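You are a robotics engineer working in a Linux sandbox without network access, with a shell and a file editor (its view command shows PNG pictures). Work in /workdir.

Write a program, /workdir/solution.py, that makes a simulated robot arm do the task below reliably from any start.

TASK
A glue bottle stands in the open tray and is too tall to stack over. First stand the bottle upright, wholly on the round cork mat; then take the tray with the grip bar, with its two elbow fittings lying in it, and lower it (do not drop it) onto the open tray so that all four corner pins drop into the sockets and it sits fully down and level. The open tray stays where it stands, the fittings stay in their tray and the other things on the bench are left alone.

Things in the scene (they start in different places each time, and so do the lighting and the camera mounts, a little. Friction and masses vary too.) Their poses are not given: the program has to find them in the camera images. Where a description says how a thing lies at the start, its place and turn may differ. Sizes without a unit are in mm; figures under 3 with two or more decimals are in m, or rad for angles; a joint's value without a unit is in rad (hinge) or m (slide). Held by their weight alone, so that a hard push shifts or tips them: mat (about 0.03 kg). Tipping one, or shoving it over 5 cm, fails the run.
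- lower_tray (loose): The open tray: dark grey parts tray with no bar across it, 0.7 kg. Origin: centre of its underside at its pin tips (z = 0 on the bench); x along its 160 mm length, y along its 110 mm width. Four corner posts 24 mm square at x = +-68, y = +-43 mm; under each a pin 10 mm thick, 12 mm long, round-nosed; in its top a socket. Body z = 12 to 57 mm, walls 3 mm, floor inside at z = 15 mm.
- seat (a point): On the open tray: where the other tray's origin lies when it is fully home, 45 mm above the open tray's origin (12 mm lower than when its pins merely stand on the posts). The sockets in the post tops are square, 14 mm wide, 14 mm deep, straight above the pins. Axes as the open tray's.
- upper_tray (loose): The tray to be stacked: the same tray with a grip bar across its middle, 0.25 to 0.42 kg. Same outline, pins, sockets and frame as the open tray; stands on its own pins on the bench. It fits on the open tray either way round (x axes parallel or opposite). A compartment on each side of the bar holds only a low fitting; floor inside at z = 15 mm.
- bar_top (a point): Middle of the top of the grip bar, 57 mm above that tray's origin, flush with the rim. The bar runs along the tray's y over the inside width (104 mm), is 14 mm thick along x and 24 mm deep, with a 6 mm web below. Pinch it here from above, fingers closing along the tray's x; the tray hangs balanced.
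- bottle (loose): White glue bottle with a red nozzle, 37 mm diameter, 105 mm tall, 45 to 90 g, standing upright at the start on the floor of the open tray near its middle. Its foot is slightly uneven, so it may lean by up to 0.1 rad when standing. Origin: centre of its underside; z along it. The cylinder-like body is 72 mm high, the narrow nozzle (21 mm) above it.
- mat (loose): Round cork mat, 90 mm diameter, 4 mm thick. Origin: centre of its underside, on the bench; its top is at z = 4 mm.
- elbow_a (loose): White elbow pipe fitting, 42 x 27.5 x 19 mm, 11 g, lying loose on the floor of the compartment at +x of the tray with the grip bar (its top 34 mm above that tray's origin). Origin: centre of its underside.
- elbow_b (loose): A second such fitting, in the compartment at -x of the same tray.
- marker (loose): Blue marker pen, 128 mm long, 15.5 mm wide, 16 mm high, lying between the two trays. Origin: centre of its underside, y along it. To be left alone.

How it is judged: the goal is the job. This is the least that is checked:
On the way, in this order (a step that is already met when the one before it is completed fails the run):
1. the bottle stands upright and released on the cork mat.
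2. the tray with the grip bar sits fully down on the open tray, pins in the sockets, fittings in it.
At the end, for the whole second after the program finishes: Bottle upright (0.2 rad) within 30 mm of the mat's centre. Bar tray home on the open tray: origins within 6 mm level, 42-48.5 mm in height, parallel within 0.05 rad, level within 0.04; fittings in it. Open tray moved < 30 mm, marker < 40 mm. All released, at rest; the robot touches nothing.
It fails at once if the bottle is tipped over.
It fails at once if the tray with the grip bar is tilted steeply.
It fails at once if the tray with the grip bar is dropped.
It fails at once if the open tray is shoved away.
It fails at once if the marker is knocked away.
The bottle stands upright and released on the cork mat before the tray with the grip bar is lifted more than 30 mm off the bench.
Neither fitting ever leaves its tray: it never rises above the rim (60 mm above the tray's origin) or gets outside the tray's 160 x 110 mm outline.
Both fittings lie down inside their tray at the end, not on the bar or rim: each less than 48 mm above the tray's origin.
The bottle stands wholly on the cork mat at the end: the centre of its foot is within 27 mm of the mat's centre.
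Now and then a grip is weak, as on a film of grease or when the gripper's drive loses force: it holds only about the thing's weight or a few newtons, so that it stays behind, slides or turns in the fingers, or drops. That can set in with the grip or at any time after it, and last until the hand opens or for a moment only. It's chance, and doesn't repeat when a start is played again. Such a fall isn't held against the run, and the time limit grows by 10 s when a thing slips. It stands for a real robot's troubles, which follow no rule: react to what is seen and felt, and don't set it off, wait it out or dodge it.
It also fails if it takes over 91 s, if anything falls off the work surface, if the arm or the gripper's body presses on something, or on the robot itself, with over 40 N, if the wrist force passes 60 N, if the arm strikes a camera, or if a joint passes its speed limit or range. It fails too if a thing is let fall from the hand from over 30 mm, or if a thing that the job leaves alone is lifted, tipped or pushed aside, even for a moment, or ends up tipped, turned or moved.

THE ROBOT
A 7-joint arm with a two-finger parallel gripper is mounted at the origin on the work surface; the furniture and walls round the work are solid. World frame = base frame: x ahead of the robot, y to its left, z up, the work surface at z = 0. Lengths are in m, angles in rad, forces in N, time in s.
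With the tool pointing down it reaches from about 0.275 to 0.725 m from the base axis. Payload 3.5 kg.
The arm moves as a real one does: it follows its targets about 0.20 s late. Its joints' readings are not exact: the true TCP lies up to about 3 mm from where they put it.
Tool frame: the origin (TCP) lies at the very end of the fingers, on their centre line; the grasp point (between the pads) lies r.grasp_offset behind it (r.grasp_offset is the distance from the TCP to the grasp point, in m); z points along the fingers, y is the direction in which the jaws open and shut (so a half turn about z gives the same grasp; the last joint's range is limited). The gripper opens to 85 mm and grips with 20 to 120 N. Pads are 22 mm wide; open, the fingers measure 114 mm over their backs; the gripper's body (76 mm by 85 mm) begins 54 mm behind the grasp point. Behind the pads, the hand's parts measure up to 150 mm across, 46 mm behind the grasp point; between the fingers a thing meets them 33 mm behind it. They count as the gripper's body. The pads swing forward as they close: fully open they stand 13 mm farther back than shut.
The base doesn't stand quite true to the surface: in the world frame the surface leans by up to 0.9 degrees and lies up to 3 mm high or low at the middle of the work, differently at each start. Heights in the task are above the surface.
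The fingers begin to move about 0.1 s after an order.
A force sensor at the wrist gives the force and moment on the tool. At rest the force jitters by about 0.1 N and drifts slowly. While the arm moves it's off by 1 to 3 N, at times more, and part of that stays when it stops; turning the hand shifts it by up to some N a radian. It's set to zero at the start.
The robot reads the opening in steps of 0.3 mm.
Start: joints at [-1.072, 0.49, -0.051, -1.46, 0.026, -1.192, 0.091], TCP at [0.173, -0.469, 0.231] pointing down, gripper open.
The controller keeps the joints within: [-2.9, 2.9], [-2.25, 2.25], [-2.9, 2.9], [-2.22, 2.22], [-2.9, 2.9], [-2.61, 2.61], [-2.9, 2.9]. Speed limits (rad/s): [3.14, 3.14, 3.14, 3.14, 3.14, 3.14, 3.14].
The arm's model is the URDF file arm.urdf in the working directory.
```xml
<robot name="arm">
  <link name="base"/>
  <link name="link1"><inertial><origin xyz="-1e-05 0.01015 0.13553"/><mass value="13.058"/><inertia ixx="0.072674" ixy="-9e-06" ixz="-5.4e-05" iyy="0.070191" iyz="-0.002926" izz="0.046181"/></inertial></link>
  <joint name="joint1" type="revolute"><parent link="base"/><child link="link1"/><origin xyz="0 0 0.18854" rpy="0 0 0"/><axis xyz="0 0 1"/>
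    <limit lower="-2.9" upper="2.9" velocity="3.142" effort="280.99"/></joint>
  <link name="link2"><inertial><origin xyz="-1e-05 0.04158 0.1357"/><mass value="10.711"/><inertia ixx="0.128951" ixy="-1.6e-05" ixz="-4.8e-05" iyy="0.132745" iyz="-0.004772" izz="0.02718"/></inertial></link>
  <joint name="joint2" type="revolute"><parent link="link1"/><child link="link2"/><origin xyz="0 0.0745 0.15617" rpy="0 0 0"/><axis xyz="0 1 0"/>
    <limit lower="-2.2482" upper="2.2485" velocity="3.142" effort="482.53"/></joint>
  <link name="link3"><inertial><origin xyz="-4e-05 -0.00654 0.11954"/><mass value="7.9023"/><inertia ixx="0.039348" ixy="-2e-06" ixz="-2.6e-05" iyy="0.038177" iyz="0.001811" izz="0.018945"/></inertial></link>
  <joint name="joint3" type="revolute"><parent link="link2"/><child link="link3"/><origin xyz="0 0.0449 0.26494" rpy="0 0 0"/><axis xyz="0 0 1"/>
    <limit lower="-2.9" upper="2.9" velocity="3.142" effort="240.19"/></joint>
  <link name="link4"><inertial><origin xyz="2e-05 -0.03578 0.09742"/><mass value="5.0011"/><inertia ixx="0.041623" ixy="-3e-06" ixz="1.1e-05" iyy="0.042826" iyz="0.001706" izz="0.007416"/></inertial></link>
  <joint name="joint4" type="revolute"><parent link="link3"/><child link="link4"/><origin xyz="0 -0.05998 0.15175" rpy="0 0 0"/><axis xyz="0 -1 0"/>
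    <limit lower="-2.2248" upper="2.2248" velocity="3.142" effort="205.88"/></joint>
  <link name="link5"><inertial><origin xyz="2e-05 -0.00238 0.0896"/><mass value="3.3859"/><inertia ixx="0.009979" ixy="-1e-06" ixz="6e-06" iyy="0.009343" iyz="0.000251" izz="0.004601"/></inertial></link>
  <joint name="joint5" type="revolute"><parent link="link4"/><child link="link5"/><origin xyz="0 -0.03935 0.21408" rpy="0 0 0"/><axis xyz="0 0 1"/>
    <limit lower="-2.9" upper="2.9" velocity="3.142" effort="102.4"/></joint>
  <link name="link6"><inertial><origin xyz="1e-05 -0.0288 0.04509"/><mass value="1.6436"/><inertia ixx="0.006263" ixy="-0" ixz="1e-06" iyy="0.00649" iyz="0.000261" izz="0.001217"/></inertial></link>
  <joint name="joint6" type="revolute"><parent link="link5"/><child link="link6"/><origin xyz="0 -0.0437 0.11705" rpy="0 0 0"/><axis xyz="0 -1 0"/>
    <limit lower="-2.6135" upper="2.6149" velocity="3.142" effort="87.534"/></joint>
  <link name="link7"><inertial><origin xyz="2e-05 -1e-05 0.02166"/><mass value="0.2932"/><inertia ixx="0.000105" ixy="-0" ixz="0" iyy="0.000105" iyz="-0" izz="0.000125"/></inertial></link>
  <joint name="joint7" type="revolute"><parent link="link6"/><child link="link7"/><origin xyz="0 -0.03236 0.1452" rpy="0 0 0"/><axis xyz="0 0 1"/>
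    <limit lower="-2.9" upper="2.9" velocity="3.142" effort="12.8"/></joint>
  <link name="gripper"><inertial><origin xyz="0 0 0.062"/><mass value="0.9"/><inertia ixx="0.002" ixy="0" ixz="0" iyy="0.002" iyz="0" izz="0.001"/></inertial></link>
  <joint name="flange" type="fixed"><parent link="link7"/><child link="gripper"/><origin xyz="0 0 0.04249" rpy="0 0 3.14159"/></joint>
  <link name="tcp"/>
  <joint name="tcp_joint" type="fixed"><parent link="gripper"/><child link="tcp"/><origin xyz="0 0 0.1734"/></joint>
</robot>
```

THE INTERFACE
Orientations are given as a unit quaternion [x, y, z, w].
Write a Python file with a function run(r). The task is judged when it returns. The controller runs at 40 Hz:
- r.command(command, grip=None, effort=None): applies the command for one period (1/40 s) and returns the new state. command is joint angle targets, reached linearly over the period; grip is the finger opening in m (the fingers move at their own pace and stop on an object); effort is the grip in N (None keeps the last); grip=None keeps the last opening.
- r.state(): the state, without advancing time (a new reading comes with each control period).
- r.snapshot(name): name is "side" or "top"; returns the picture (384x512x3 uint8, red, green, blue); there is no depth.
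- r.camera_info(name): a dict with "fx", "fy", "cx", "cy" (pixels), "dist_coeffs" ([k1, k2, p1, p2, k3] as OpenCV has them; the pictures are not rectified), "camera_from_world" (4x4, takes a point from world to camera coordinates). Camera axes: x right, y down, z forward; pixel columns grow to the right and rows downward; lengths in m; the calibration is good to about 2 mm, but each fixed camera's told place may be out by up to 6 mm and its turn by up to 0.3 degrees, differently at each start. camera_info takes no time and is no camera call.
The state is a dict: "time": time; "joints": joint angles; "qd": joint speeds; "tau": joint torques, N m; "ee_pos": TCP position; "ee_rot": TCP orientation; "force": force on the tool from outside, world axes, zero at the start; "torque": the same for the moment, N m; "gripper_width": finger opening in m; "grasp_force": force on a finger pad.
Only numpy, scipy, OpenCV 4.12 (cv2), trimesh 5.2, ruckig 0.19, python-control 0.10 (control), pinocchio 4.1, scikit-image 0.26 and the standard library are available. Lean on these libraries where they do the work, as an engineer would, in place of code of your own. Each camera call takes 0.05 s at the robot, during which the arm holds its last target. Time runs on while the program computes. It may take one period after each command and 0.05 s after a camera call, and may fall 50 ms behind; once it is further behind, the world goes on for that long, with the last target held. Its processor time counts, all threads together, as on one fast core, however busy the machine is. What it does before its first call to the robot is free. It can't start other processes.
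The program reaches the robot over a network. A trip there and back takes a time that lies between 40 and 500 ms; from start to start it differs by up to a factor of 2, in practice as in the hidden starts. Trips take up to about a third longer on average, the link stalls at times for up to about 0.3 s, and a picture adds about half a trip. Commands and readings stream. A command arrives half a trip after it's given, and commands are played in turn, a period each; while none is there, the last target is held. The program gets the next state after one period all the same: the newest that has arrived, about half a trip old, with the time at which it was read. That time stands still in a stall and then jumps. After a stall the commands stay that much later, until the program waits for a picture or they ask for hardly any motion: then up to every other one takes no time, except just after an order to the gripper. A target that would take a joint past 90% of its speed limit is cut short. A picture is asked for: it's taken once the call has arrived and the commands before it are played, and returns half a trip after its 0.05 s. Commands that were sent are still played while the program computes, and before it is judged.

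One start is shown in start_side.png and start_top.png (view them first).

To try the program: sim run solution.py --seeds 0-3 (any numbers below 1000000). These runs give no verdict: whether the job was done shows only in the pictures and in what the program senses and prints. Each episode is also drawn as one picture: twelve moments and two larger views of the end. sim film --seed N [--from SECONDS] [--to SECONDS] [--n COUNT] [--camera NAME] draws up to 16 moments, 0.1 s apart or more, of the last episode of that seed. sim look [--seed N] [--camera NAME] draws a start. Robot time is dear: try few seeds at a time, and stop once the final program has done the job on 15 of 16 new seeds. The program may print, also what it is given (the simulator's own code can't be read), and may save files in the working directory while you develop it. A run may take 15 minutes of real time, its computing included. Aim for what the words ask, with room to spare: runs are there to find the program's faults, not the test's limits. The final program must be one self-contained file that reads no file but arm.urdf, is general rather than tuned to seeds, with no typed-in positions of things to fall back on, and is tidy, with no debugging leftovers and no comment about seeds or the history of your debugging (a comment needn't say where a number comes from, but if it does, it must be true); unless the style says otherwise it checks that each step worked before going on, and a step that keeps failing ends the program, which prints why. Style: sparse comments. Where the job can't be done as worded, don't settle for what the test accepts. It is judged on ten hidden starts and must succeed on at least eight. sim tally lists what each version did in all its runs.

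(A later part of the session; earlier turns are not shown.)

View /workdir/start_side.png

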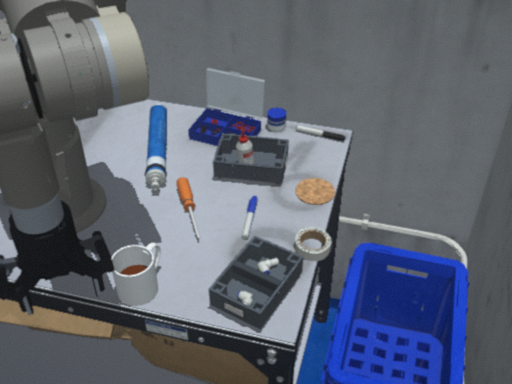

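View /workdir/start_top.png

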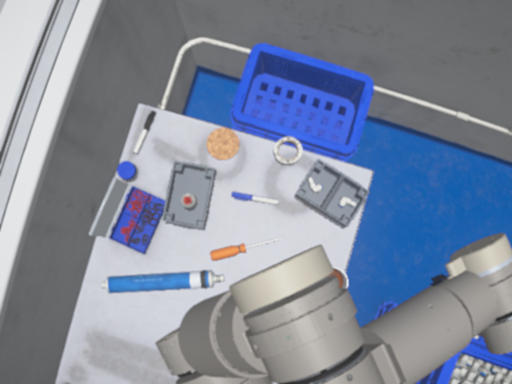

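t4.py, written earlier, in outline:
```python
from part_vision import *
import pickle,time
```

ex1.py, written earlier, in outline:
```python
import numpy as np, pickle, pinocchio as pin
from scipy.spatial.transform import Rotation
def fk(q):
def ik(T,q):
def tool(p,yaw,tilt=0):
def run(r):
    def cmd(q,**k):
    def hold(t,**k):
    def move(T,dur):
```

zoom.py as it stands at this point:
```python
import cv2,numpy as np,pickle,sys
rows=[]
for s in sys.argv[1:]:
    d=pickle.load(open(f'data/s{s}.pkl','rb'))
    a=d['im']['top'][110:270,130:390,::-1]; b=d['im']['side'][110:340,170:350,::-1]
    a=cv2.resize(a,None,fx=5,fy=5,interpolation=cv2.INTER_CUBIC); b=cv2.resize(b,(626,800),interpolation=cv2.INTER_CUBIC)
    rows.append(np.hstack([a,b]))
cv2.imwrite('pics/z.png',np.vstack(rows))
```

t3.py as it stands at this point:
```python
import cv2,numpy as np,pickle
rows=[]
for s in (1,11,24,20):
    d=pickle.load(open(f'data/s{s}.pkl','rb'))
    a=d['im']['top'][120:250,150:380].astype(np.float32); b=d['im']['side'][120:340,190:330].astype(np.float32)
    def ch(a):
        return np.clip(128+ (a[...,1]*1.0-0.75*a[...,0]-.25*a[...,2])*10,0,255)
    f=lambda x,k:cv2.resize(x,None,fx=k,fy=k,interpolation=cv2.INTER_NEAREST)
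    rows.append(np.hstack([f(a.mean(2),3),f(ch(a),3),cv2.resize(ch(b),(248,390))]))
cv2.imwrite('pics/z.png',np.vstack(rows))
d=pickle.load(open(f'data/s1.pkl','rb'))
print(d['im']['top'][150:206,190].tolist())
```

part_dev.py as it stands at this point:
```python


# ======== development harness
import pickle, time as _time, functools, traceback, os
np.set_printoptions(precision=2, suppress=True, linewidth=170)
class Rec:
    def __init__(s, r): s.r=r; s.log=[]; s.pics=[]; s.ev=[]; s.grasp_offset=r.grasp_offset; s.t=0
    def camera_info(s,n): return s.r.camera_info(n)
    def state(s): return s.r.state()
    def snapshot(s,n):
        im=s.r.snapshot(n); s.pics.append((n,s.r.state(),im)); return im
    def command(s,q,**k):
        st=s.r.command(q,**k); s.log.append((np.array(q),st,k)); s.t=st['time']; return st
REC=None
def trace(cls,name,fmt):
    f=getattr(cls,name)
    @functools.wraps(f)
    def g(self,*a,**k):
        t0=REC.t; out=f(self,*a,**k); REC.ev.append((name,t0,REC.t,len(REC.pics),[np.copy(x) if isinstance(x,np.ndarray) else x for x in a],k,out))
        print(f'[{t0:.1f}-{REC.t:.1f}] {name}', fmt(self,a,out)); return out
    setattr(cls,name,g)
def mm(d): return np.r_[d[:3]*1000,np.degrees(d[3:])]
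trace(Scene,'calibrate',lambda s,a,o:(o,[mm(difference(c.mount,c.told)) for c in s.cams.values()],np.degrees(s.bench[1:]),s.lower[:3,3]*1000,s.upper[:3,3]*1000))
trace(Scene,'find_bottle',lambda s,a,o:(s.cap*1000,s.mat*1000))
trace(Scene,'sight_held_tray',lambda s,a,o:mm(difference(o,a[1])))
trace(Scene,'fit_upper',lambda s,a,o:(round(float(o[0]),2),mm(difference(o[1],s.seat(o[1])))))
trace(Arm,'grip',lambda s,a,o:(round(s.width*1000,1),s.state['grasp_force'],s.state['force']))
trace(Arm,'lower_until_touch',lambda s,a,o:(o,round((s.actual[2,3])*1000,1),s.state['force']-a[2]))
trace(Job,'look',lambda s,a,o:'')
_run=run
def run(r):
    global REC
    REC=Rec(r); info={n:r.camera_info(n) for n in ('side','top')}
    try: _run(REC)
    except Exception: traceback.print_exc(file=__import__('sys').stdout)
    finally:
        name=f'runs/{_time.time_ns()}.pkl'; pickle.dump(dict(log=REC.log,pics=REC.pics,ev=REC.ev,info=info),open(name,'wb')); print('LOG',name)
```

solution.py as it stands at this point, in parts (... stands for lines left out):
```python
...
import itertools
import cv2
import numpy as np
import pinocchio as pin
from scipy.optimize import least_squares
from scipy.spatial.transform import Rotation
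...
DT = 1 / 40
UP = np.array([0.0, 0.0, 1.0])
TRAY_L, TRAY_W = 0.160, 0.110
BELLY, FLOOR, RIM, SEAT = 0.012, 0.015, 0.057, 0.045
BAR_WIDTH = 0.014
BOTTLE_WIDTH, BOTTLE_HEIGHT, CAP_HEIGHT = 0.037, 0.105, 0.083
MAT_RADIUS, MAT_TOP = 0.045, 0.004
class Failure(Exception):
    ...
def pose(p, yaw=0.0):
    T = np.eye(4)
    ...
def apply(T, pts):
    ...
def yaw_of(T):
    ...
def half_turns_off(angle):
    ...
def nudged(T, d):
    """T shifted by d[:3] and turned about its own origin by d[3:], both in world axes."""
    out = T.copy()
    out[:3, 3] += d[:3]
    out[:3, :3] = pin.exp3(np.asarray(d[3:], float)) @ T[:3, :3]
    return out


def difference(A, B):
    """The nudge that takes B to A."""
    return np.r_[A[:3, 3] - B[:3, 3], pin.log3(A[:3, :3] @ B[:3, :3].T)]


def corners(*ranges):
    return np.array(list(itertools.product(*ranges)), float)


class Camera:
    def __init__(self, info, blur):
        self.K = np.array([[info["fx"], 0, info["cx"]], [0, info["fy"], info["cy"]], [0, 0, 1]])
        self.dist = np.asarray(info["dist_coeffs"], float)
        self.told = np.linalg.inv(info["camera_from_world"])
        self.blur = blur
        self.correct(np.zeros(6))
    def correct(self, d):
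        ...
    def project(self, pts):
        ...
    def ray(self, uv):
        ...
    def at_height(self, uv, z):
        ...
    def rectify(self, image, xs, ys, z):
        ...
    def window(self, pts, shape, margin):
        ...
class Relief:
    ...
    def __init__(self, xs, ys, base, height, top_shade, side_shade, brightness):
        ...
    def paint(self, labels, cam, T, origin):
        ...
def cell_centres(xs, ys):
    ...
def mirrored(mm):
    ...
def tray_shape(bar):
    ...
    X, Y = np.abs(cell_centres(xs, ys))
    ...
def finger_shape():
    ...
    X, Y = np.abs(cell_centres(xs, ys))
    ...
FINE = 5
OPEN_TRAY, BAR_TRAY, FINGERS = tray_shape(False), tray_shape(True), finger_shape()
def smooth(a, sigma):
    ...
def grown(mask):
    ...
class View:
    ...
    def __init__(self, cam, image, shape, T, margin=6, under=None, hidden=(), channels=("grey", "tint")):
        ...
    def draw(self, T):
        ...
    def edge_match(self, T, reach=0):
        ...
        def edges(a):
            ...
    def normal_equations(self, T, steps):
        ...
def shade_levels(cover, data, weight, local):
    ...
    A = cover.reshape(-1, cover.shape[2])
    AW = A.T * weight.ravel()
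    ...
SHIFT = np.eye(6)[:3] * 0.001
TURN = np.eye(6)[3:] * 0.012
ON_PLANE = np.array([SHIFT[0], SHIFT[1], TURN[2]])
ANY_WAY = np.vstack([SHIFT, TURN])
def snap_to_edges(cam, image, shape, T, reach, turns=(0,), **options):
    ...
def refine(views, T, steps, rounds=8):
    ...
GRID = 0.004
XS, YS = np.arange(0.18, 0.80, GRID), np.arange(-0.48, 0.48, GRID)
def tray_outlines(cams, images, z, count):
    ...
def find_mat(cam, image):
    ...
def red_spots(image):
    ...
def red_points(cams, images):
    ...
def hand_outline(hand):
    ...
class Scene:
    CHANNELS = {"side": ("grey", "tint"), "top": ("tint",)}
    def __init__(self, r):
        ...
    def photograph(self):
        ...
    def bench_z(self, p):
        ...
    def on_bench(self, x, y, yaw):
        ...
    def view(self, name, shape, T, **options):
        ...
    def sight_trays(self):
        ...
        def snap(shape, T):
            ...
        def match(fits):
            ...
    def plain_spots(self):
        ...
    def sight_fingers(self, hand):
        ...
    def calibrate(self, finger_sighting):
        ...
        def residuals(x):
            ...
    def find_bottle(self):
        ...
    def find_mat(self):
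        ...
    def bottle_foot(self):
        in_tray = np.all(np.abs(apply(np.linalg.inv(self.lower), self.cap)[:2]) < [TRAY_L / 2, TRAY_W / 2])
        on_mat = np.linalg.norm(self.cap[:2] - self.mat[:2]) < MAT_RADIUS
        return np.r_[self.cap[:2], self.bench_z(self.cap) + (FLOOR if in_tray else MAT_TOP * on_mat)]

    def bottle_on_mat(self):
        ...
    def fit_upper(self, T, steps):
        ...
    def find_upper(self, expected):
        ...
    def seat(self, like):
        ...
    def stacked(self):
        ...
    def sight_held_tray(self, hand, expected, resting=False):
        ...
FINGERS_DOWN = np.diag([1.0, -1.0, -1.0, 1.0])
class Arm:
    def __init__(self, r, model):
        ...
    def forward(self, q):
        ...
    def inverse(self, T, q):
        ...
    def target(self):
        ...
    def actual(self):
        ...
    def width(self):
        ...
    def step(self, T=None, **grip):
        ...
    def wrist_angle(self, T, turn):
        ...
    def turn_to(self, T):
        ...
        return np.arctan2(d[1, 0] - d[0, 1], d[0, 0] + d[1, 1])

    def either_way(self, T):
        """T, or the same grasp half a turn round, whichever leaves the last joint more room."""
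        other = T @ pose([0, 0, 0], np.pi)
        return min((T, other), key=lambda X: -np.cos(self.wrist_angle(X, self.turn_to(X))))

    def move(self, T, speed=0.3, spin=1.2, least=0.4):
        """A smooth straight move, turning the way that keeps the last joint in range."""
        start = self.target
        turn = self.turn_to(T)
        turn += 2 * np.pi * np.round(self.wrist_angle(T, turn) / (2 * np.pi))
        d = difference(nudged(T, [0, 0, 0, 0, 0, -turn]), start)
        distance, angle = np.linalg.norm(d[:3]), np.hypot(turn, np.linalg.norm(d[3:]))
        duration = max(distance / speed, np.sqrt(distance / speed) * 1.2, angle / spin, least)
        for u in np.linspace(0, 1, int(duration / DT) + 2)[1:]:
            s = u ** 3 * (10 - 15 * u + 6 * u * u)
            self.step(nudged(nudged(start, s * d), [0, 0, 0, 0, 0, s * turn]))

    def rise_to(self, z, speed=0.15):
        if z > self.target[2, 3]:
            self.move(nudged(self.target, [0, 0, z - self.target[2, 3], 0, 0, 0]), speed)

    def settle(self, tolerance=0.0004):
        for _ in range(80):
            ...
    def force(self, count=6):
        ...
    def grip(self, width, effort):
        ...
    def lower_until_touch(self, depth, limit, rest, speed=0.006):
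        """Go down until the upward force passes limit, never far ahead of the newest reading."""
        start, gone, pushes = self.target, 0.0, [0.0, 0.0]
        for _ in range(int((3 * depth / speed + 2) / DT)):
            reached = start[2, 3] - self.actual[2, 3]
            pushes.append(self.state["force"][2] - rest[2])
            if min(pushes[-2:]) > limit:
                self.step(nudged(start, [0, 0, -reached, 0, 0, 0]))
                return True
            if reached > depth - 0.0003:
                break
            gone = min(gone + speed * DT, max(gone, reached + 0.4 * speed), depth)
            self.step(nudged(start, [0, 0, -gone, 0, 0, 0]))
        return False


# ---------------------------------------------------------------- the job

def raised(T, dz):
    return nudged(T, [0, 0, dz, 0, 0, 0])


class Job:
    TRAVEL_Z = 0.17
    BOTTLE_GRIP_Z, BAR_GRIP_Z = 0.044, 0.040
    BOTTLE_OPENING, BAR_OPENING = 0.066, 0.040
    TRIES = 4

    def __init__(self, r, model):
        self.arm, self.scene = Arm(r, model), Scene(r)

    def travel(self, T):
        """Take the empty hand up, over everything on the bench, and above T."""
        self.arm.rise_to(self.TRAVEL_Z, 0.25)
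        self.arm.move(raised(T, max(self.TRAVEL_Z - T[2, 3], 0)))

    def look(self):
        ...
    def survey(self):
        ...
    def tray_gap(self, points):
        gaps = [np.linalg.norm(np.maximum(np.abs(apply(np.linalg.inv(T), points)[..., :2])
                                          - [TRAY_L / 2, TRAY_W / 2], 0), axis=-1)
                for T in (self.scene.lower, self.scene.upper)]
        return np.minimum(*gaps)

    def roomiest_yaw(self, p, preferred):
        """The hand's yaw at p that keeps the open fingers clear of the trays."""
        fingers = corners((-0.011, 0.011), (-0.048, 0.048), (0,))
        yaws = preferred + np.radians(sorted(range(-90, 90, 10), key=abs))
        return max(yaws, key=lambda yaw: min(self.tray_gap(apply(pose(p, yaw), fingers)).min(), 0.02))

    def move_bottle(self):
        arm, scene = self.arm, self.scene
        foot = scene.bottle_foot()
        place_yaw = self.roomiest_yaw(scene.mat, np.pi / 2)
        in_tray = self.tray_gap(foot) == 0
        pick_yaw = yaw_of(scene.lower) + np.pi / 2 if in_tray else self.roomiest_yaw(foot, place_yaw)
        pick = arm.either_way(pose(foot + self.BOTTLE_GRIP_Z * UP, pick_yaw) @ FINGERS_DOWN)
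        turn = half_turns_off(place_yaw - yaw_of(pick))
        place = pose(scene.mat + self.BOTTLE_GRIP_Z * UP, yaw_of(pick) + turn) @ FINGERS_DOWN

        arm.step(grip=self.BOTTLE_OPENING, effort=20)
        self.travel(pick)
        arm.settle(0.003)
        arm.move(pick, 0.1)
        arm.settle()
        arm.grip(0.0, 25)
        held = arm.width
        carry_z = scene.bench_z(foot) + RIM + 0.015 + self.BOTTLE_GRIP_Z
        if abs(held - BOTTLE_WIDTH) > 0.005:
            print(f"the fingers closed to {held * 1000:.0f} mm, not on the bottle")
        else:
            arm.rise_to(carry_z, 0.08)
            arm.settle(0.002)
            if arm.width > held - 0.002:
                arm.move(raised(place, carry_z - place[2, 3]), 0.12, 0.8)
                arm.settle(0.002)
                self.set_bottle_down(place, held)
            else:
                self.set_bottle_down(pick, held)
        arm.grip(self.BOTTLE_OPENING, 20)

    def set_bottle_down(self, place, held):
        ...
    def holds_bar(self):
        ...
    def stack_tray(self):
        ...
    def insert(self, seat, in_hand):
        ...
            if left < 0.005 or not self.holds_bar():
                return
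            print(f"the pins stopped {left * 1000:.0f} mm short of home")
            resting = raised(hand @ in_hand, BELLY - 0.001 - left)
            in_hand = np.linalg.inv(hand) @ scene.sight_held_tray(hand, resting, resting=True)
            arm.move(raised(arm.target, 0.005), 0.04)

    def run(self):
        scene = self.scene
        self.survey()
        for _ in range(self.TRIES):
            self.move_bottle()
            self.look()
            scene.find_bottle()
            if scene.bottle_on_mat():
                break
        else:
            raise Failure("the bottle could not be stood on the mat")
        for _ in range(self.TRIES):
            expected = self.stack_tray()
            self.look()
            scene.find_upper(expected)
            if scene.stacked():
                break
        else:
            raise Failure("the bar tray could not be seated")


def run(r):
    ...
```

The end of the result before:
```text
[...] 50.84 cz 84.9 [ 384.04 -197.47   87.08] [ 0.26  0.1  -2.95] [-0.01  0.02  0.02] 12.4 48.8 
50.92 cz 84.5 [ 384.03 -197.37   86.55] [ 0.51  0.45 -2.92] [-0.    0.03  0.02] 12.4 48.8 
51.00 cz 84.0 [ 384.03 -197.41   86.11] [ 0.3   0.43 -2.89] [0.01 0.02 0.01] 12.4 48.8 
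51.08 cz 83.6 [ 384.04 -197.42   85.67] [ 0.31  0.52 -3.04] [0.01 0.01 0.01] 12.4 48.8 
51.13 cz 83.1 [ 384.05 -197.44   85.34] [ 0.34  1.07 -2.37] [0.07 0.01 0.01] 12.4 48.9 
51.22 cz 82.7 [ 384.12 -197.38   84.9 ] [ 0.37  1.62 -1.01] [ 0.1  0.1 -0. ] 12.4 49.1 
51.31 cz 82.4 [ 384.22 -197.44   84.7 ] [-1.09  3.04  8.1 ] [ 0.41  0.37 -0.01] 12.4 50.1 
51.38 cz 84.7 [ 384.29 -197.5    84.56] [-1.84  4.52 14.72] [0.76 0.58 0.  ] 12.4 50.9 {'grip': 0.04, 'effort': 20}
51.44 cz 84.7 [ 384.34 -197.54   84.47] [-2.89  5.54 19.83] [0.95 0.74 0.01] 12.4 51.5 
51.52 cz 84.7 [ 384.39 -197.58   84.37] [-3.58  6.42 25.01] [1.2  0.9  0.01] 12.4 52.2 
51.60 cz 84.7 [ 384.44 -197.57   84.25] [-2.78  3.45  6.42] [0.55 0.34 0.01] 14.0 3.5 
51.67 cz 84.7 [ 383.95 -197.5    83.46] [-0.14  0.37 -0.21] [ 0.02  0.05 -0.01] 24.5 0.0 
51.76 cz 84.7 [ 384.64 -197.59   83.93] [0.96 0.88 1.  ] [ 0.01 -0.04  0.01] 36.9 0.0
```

```bash
cd /workdir; cat > t6.py <<'E'
from solution import *
import pickle,sys
from t4 import dbgview
from ex1 import fk
np.set_printoptions(precision=2,suppress=True,linewidth=200)
rows=[]
for sd in sys.argv[1:]:
  d=pickle.load(open(f'runs/s{sd}.pkl','rb')); cams={'side':Camera(d['info']['side'],.65),'top':Camera(d['info']['top'],.95)}
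  out=[]
  for n,s,im in d['pics'][2:4]:
    hand=fk(s['joints']); T=hand.copy(); T[:3,:3]=np.c_[-hand[:3,2],hand[:3,1],hand[:3,0]]
    if T[2,2]<0: T[:3,1:3]*=-1
    c=cams[n]; sc,G=snap_to_edges(c,im,FINGERS,T,9)
    v=View(c,im,FINGERS,G,3,hidden=[apply(G,corners((0.047,0.12),(-.07,.07),(.0125,)))],channels=('grey',)); G2=refine([v],G,SHIFT[:2],12)
    print(sd,n,s['gripper_width'],sc,difference(G,T)[:2]*1000,difference(G2,T)[:2]*1000,v.edge_match(G2))
    o=np.zeros((45,130)); a=dbgview(v,G2)[:45,:130]; o[:a.shape[0],:a.shape[1]]=a; out.append(o)
  rows.append(np.hstack(out))
cv2.imwrite('pics/z.png',cv2.resize(np.clip(np.vstack(rows),0,255).astype(np.uint8),None,fx=7,fy=7,interpolation=cv2.INTER_NEAREST))
E
python3 t6.py 1
```

View /workdir/pics/z.png

```text
1 side 0.040068 0.49138138 [ 3.95 -3.37] [ 4.63 -2.56] [[0.59]]
1 top 0.040068 0.4187171 [-2.15  6.86] [-2.45  8.56] [[0.43]]
```

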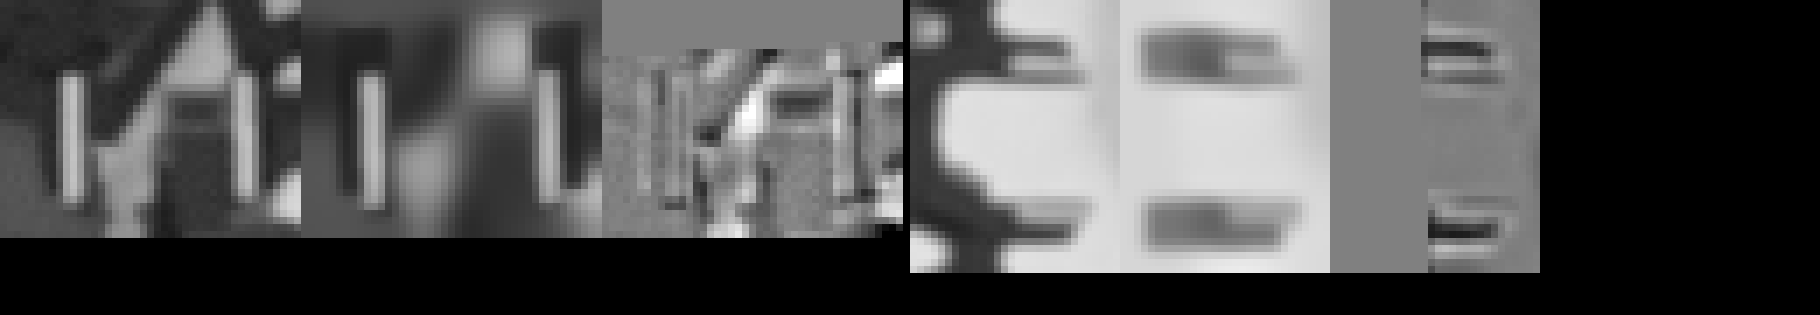

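```bash
cd /workdir; cat > t7.py <<'E'
import pickle,numpy as np,cv2
from scipy.optimize import least_squares
from scipy.special import erf
# edge profile of the bench's left border/arm edges: fit a straight edge blurred in gamma or linear light
def fit(im,g):
    Y,X=np.mgrid[:im.shape[0],:im.shape[1]]; X=X-X.mean(); Y=Y-Y.mean()
    best=None
    for a0 in np.arange(0,6.28,.8):
        def r(p):
            d=X*np.cos(p[0])+Y*np.sin(p[0])-p[1]; c=.5+.5*erf(d/p[2]/2**.5)
            return ((abs(p[3])**g*(1-c)+abs(p[4])**g*c)**(1/g)-im).ravel()
        s=least_squares(r,[a0,0,1,im.min(),im.max()])
        if best is None or s.cost<best.cost: best=s
    return np.sqrt(2*best.cost/im.size).round(2),best.x.round(2)
d=pickle.load(open('data/s1.pkl','rb'))
for n,(u,v) in (('top',(105,200)),('top',(250,330)),('top',(92,250)),('side',(341,150)),('side',(262,275)),('side',(310,118)),('side',(200,245))):
    im=d['im'][n][v-6:v+7,u-7:u+8].mean(2)
    print(n,[fit(im,g) for g in (1,1.5,2.2)])
E
python3 t7.py | sed 's/array//g; s/np.float64//g'
```

```text
top [((16.56), ([  9.8 ,   2.45,   0.45, 136.17, 181.59])), ((16.56), ([  6.66,  -2.47,   0.45, 181.59, 136.17])), ((16.56), ([  3.52,   2.49,   0.44, 136.18, 181.59]))]
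top [((11.95), ([  3.58,  -1.64,   3.11, 132.05,  85.33])), ((11.96), ([  3.58,  -1.85,   3.1 , 132.1 ,  85.41])), ((11.96), ([  3.58,  -2.15,   3.08, 132.17,  85.52]))]
top [((13.44), ([  0.27,  -3.96,   0.75, 115.3 , 210.7 ])), ((13.43), ([  0.27,  -3.89,   0.75, 115.34, 210.72])), ((13.43), ([  6.55,  -3.8 ,   0.74, 115.41, 210.73]))]
side [((13.22), ([ 2.4000e-01,  1.5000e-01, -4.4000e-01,  1.0045e+02,  1.8165e+02])), ((13.21), ([-6.0400e+00,  1.2000e-01, -4.4000e-01,  1.0044e+02,  1.8166e+02])), ((13.21), ([2.4000e-01, 6.0000e-02, 4.4000e-01, 1.8169e+02, 1.0043e+02]))]
side [((8.27), ([  1.64,  -1.87,   1.87, 134.96, 174.64])), ((8.27), ([  4.78,   1.79,   1.86, 174.65, 135.01])), ((8.27), ([  4.78,   1.68,   1.86, 174.67, 135.08]))]
side [((24.07), ([  1.78,   1.99,   0.45, 178.12, 126.68])), ((24.07), ([  1.78,   1.97,   0.45, 178.12, 126.68])), ((24.07), ([  4.92,  -1.94,   0.45, 126.67, 178.13]))]
side [((4.59), ([  0.63,  -1.15,   1.5 , 183.66,  46.7 ])), ((4.63), ([  3.77,   1.42,   1.46,  46.81, 183.8 ])), ((4.69), ([  3.77,   1.76,   1.41,  46.94, 183.95]))]
```

```bash
cd /workdir; python3 - <<'E'
s=open('part_task.py').read()
def rep(a,b):
    global s
    assert s.count(a)==1,a
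    s=s.replace(a,b)
rep('''    def move(self, T, speed=0.3, spin=1.2, least=0.4):
        """A smooth straight move, turning the way that keeps the last joint in range."""
''','''    def move(self, T, speed=0.3, spin=1.2, until=None):
        """A smooth straight move, turning the way that keeps the last joint in range."""
''')
rep('''angle / spin, least)
        for u in np.linspace(0, 1, int(duration / DT) + 2)[1:]:
            s = u ** 3 * (10 - 15 * u + 6 * u * u)
            self.step(nudged(nudged(start, s * d), [0, 0, 0, 0, 0, s * turn]))
''','''angle / spin, 0.4)
        for u in np.linspace(0, 1, int(duration / DT) + 2)[1:]:
            if until and until():
                break
            s = u ** 3 * (10 - 15 * u + 6 * u * u)
            self.step(nudged(nudged(start, s * d), [0, 0, 0, 0, 0, s * turn]))
''')
rep('''                self.step(nudged(start, [0, 0, -reached, 0, 0, 0]))
                return True
''','''                self.step(raised(start, 0.0008 - reached))
                return True
''')
rep('''            self.step(nudged(start, [0, 0, -gone, 0, 0, 0]))
''','''            self.step(raised(start, -gone))
''')
rep('''def raised(T, dz):
    return nudged(T, [0, 0, dz, 0, 0, 0])


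''','')
rep('''            self.move(nudged(self.target, [0, 0, z - self.target[2, 3], 0, 0, 0]), speed)
''','''            self.move(at_level(self.target, z), speed, until=until)
''')
rep("def rise_to(self, z, speed=0.15):","def rise_to(self, z, speed, until=None):")
rep("self.arm.move(raised(T, max(self.TRAVEL_Z - T[2, 3], 0)))","self.arm.move(at_level(T, max(self.TRAVEL_Z, T[2, 3])))")
a=s.index("    def move_bottle"); b=s.index("    def run(self)")
s=s[:a]+'''    def pinch(self, size, effort):
        """Close the fingers; returns a test for the grip failing, or None if they found something else."""
        arm = self.arm
        arm.grip(0.0, effort)
        width = arm.width
        if abs(width - size) > 0.005:
            print(f"the fingers closed to {width * 1000:.0f} mm instead of {size * 1000:.0f}")
            return None
        return lambda: arm.width < width - 0.002 or arm.state["grasp_force"] < 0.7 * effort

    def set_down(self, T, limit):
        """Lower whatever is still in the fingers until it rests, with the hand near T or higher."""
        arm = self.arm
        arm.settle()
        if arm.width > 0.003:
            arm.lower_until_touch(arm.target[2, 3] - T[2, 3] + 0.006, limit, arm.force(), 0.008)
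            arm.force(16)

    def move_bottle(self):
        arm, scene = self.arm, self.scene
        foot = scene.bottle_foot()
        place_yaw = self.roomiest_yaw(scene.mat, np.pi / 2)
        in_tray = self.tray_gap(foot) == 0
        pick_yaw = yaw_of(scene.lower) + np.pi / 2 if in_tray else self.roomiest_yaw(foot, place_yaw)
        pick = arm.either_way(pose(foot + self.BOTTLE_GRIP_Z * UP, pick_yaw) @ FINGERS_DOWN)
        turn = half_turns_off(place_yaw - yaw_of(pick))
        place = pose(scene.mat + self.BOTTLE_GRIP_Z * UP, yaw_of(pick) + turn) @ FINGERS_DOWN

        arm.step(grip=self.BOTTLE_OPENING, effort=20)
        self.travel(pick)
        arm.settle(0.003)
        arm.move(pick, 0.1)
        arm.settle()
        slipping = self.pinch(BOTTLE_WIDTH, 35)
        if slipping:
            carry_z = scene.bench_z(foot) + RIM + 0.015 + self.BOTTLE_GRIP_Z
            arm.rise_to(carry_z, 0.08, slipping)
            arm.settle(0.003)
            if slipping():
                print("the grip on the bottle gave way while lifting")
                self.set_down(pick, 1.5)
            else:
                arm.move(at_level(place, carry_z), 0.12, 0.8)
                arm.settle(0.003)
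                arm.move(raised(place, 0.018), 0.08, until=slipping)
                if slipping():
                    print("the grip on the bottle gave way while carrying")
                self.set_down(place, 1.5)
        arm.grip(self.BOTTLE_OPENING, 20)

    def carry_height(self, tray, seat):
        """Just over the open tray's rim, or over the bottle if that stands near the way."""
        scene = self.scene
        way = [np.linalg.inv(nudged(tray, s * difference(seat, tray))) for s in np.linspace(0, 1, 30)]
        gap = min(rectangle_gap(apply(T, scene.cap)) for T in way)
        low = max(seat[2, 3] + BELLY, tray[2, 3] + 0.03) + 0.018
        return low if gap > BOTTLE_WIDTH / 2 + 0.02 else scene.mat[2] + BOTTLE_HEIGHT + 0.015

    def holds_bar(self):
        return abs(self.arm.width - BAR_WIDTH) < 0.005

    def stack_tray(self):
        """Returns where the bar tray should be afterwards."""
        arm, scene = self.arm, self.scene
        tray = expected = scene.upper
        pick = arm.either_way(tray @ pose(self.BAR_GRIP_Z * UP, np.pi / 2) @ FINGERS_DOWN)
        in_hand = np.linalg.inv(pick) @ tray
        arm.step(grip=self.BAR_OPENING, effort=20)
        self.travel(pick)
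        arm.move(pick @ pose(-0.03 * UP), 0.15)
        arm.settle(0.002)
        arm.move(pick, 0.05)
        arm.settle()
        slipping = self.pinch(BAR_WIDTH, 50)
        if slipping:
            seat = scene.seat(tray)
            goal = seat @ np.linalg.inv(in_hand)
            if abs(arm.wrist_angle(goal, arm.turn_to(goal))) > 2.6:
                seat = seat @ pose([0, 0, 0], np.pi)
                goal = seat @ np.linalg.inv(in_hand)
            carry_z = self.carry_height(tray, seat) + self.BAR_GRIP_Z
            arm.rise_to(carry_z, 0.08, slipping)
            arm.settle(0.003)
            if slipping():
                print("the grip on the tray gave way while lifting")
                self.set_down(pick, 3.0)
            else:
                arm.move(at_level(goal, carry_z), 0.17, 0.8)
                arm.settle(0.003)
                arm.move(raised(goal, BELLY + 0.018), 0.1)
                arm.settle()
                if self.holds_bar():
                    self.insert(seat, in_hand)
                else:
                    print("the tray slipped out of the fingers")
                expected = seat
        arm.grip(self.BAR_OPENING, 20)
        return expected

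    def insert(self, seat, in_hand):
        arm, scene = self.arm, self.scene
        hand = arm.actual
        in_hand = np.linalg.inv(hand) @ scene.sight_held_tray(hand, hand @ in_hand)
        for _ in range(self.TRIES):
            goal = seat @ np.linalg.inv(in_hand)
            arm.move(raised(goal, BELLY + 0.005), 0.04)
            arm.settle()
            arm.lower_until_touch(BELLY + 0.005 + 0.006, 5.0, arm.force(), 0.005)
            left = arm.actual[2, 3] - goal[2, 3]
            arm.force(16)
            if left < 0.005 or not self.holds_bar():
                return
            print(f"the pins stopped {left * 1000:.0f} mm short of home")
            hand = arm.actual
            resting = at_level(hand @ in_hand, seat[2, 3] + BELLY - 0.001)
            in_hand = np.linalg.inv(hand) @ scene.sight_held_tray(hand, resting, resting=True)
            arm.move(raised(arm.target, 0.005), 0.04)

'''+s[b:]
rep('''        gaps = [np.linalg.norm(np.maximum(np.abs(apply(np.linalg.inv(T), points)[..., :2])
                                          - [TRAY_L / 2, TRAY_W / 2], 0), axis=-1)
                for T in (self.scene.lower, self.scene.upper)]
        return np.minimum(*gaps)
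''','''        return np.minimum(*(rectangle_gap(apply(np.linalg.inv(T), points))
                            for T in (self.scene.lower, self.scene.upper)))
''')
rep("in_tray = np.all(np.abs(apply(np.linalg.inv(self.lower), self.cap)[:2]) < [TRAY_L / 2, TRAY_W / 2])","in_tray = rectangle_gap(apply(np.linalg.inv(self.lower), self.cap)) == 0")
open('part_task.py','w').write(s)
s=open('part_vision.py').read()
rep('''def difference(A, B):''','''def raised(T, dz):
    return nudged(T, [0, 0, dz, 0, 0, 0])


def at_level(T, z):
    return raised(T, z - T[2, 3])


def difference(A, B):''')
rep('''class Camera:''','''def rectangle_gap(points):
    """How far points given in a tray's frame lie outside its outline."""
    return np.linalg.norm(np.maximum(np.abs(points[..., :2]) - [TRAY_L / 2, TRAY_W / 2], 0), axis=-1)


class Camera:''')
open('part_vision.py','w').write(s)
s=open('part_dev.py').read()
rep("(o,round((s.actual[2,3])*1000,1),s.state['force']-a[2])","(o,'dz',round((s.actual[2,3]-(Z0[0]-a[0]+.006))*1000,1),s.state['force']-a[2])")
rep("trace(Job,'look'","""Z0=[0]; _l=Arm.lower_until_touch
def _l2(s,*a): Z0[0]=s.target[2,3]; return _l(s,*a)
Arm.lower_until_touch=_l2
trace(Job,'carry_height',lambda s,a,o:round(o*1000))
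trace(Job,'look'""")
open('part_dev.py','w').write(s)
E
cat part_vision.py part_task.py > solution.py
cat > t8.py <<'E'
# offline: how near does a low carry come to the mug and the box lid?
from solution import *
import pickle
class R:
    def __init__(s,d): s.d=d
    def camera_info(s,n): return s.d['info'][n]
    def snapshot(s,n): return s.d['im'][n]
d=pickle.load(open('ex1.pkl','rb')); c=Camera(d[2]['top'],1); sc=Camera(d[2]['side'],1)
mug=c.at_height([843-512,663-384],.09); han=c.at_height([815-512,650-384],.08); print(mug,han,np.linalg.norm(mug-c.at_height([843-512+17,663-384],.09)))
for s in range(30):
    sn=Scene(R(pickle.load(open(f'data/s{s}.pkl','rb')))); sn.photograph(); sn.sight_trays()
    sn.lower,up=[x['top'] for x in sn.sightings]; seat=sn.seat(up)
    g=[[rectangle_gap(apply(np.linalg.inv(nudged(up,u*difference(seat,up))),p)) for u in np.linspace(0,1,30)] for p in (mug,han)]
    print(s,[(round(x[0]*1e3),round(min(x)*1e3),round(x[-1]*1e3)) for x in g],np.degrees(difference(seat,up)[5]).round())
E
python3 t8.py
```

```text
[ 0.21222053 -0.22758312  0.09      ] [ 0.24547582 -0.15970833  0.08      ] 0.0426240130592168
0 [(144, 144, 320), (104, 104, 245)] -18.0
1 [(310, 86, 86), (238, 80, 81)] -25.0
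2 [(127, 127, 287), (99, 92, 222)] -58.0
3 [(135, 135, 345), (130, 108, 271)] 63.0
4 [(79, 79, 327), (69, 58, 252)] -67.0
5 [(344, 114, 119), (269, 82, 96)] 5.0
6 [(134, 133, 272), (105, 95, 204)] -71.0
7 [(332, 162, 162), (256, 92, 92)] -56.0
8 [(330, 72, 72), (256, 68, 70)] -90.0
9 [(307, 147, 147), (232, 106, 106)] -3.0
10 [(164, 164, 309), (122, 113, 234)] 64.0
11 [(92, 92, 281), (60, 60, 215)] 5.0
12 [(127, 127, 342), (101, 101, 276)] 40.0
13 [(132, 129, 284), (138, 102, 212)] -54.0
14 [(303, 115, 115), (232, 95, 95)] -60.0
15 [(105, 105, 348), (87, 71, 273)] 31.0
16 [(280, 163, 163), (206, 106, 106)] 15.0
17 [(124, 124, 216), (87, 81, 144)] 53.0
18 [(277, 131, 131), (208, 104, 104)] -50.0
19 [(304, 115, 117), (229, 85, 91)] -7.0
20 [(312, 100, 100), (239, 55, 55)] -72.0
21 [(136, 136, 343), (96, 94, 268)] -1.0
22 [(290, 130, 130), (215, 92, 92)] -5.0
23 [(129, 129, 301), (98, 97, 226)] -25.0
24 [(277, 134, 146), (208, 98, 135)] 33.0
25 [(120, 120, 331), (105, 105, 266)] 22.0
26 [(122, 122, 303), (96, 91, 235)] -74.0
27 [(254, 136, 136), (190, 94, 105)] 63.0
28 [(110, 100, 326), (99, 71, 250)] 9.0
29 [(113, 113, 360), (117, 116, 291)] 72.0
```

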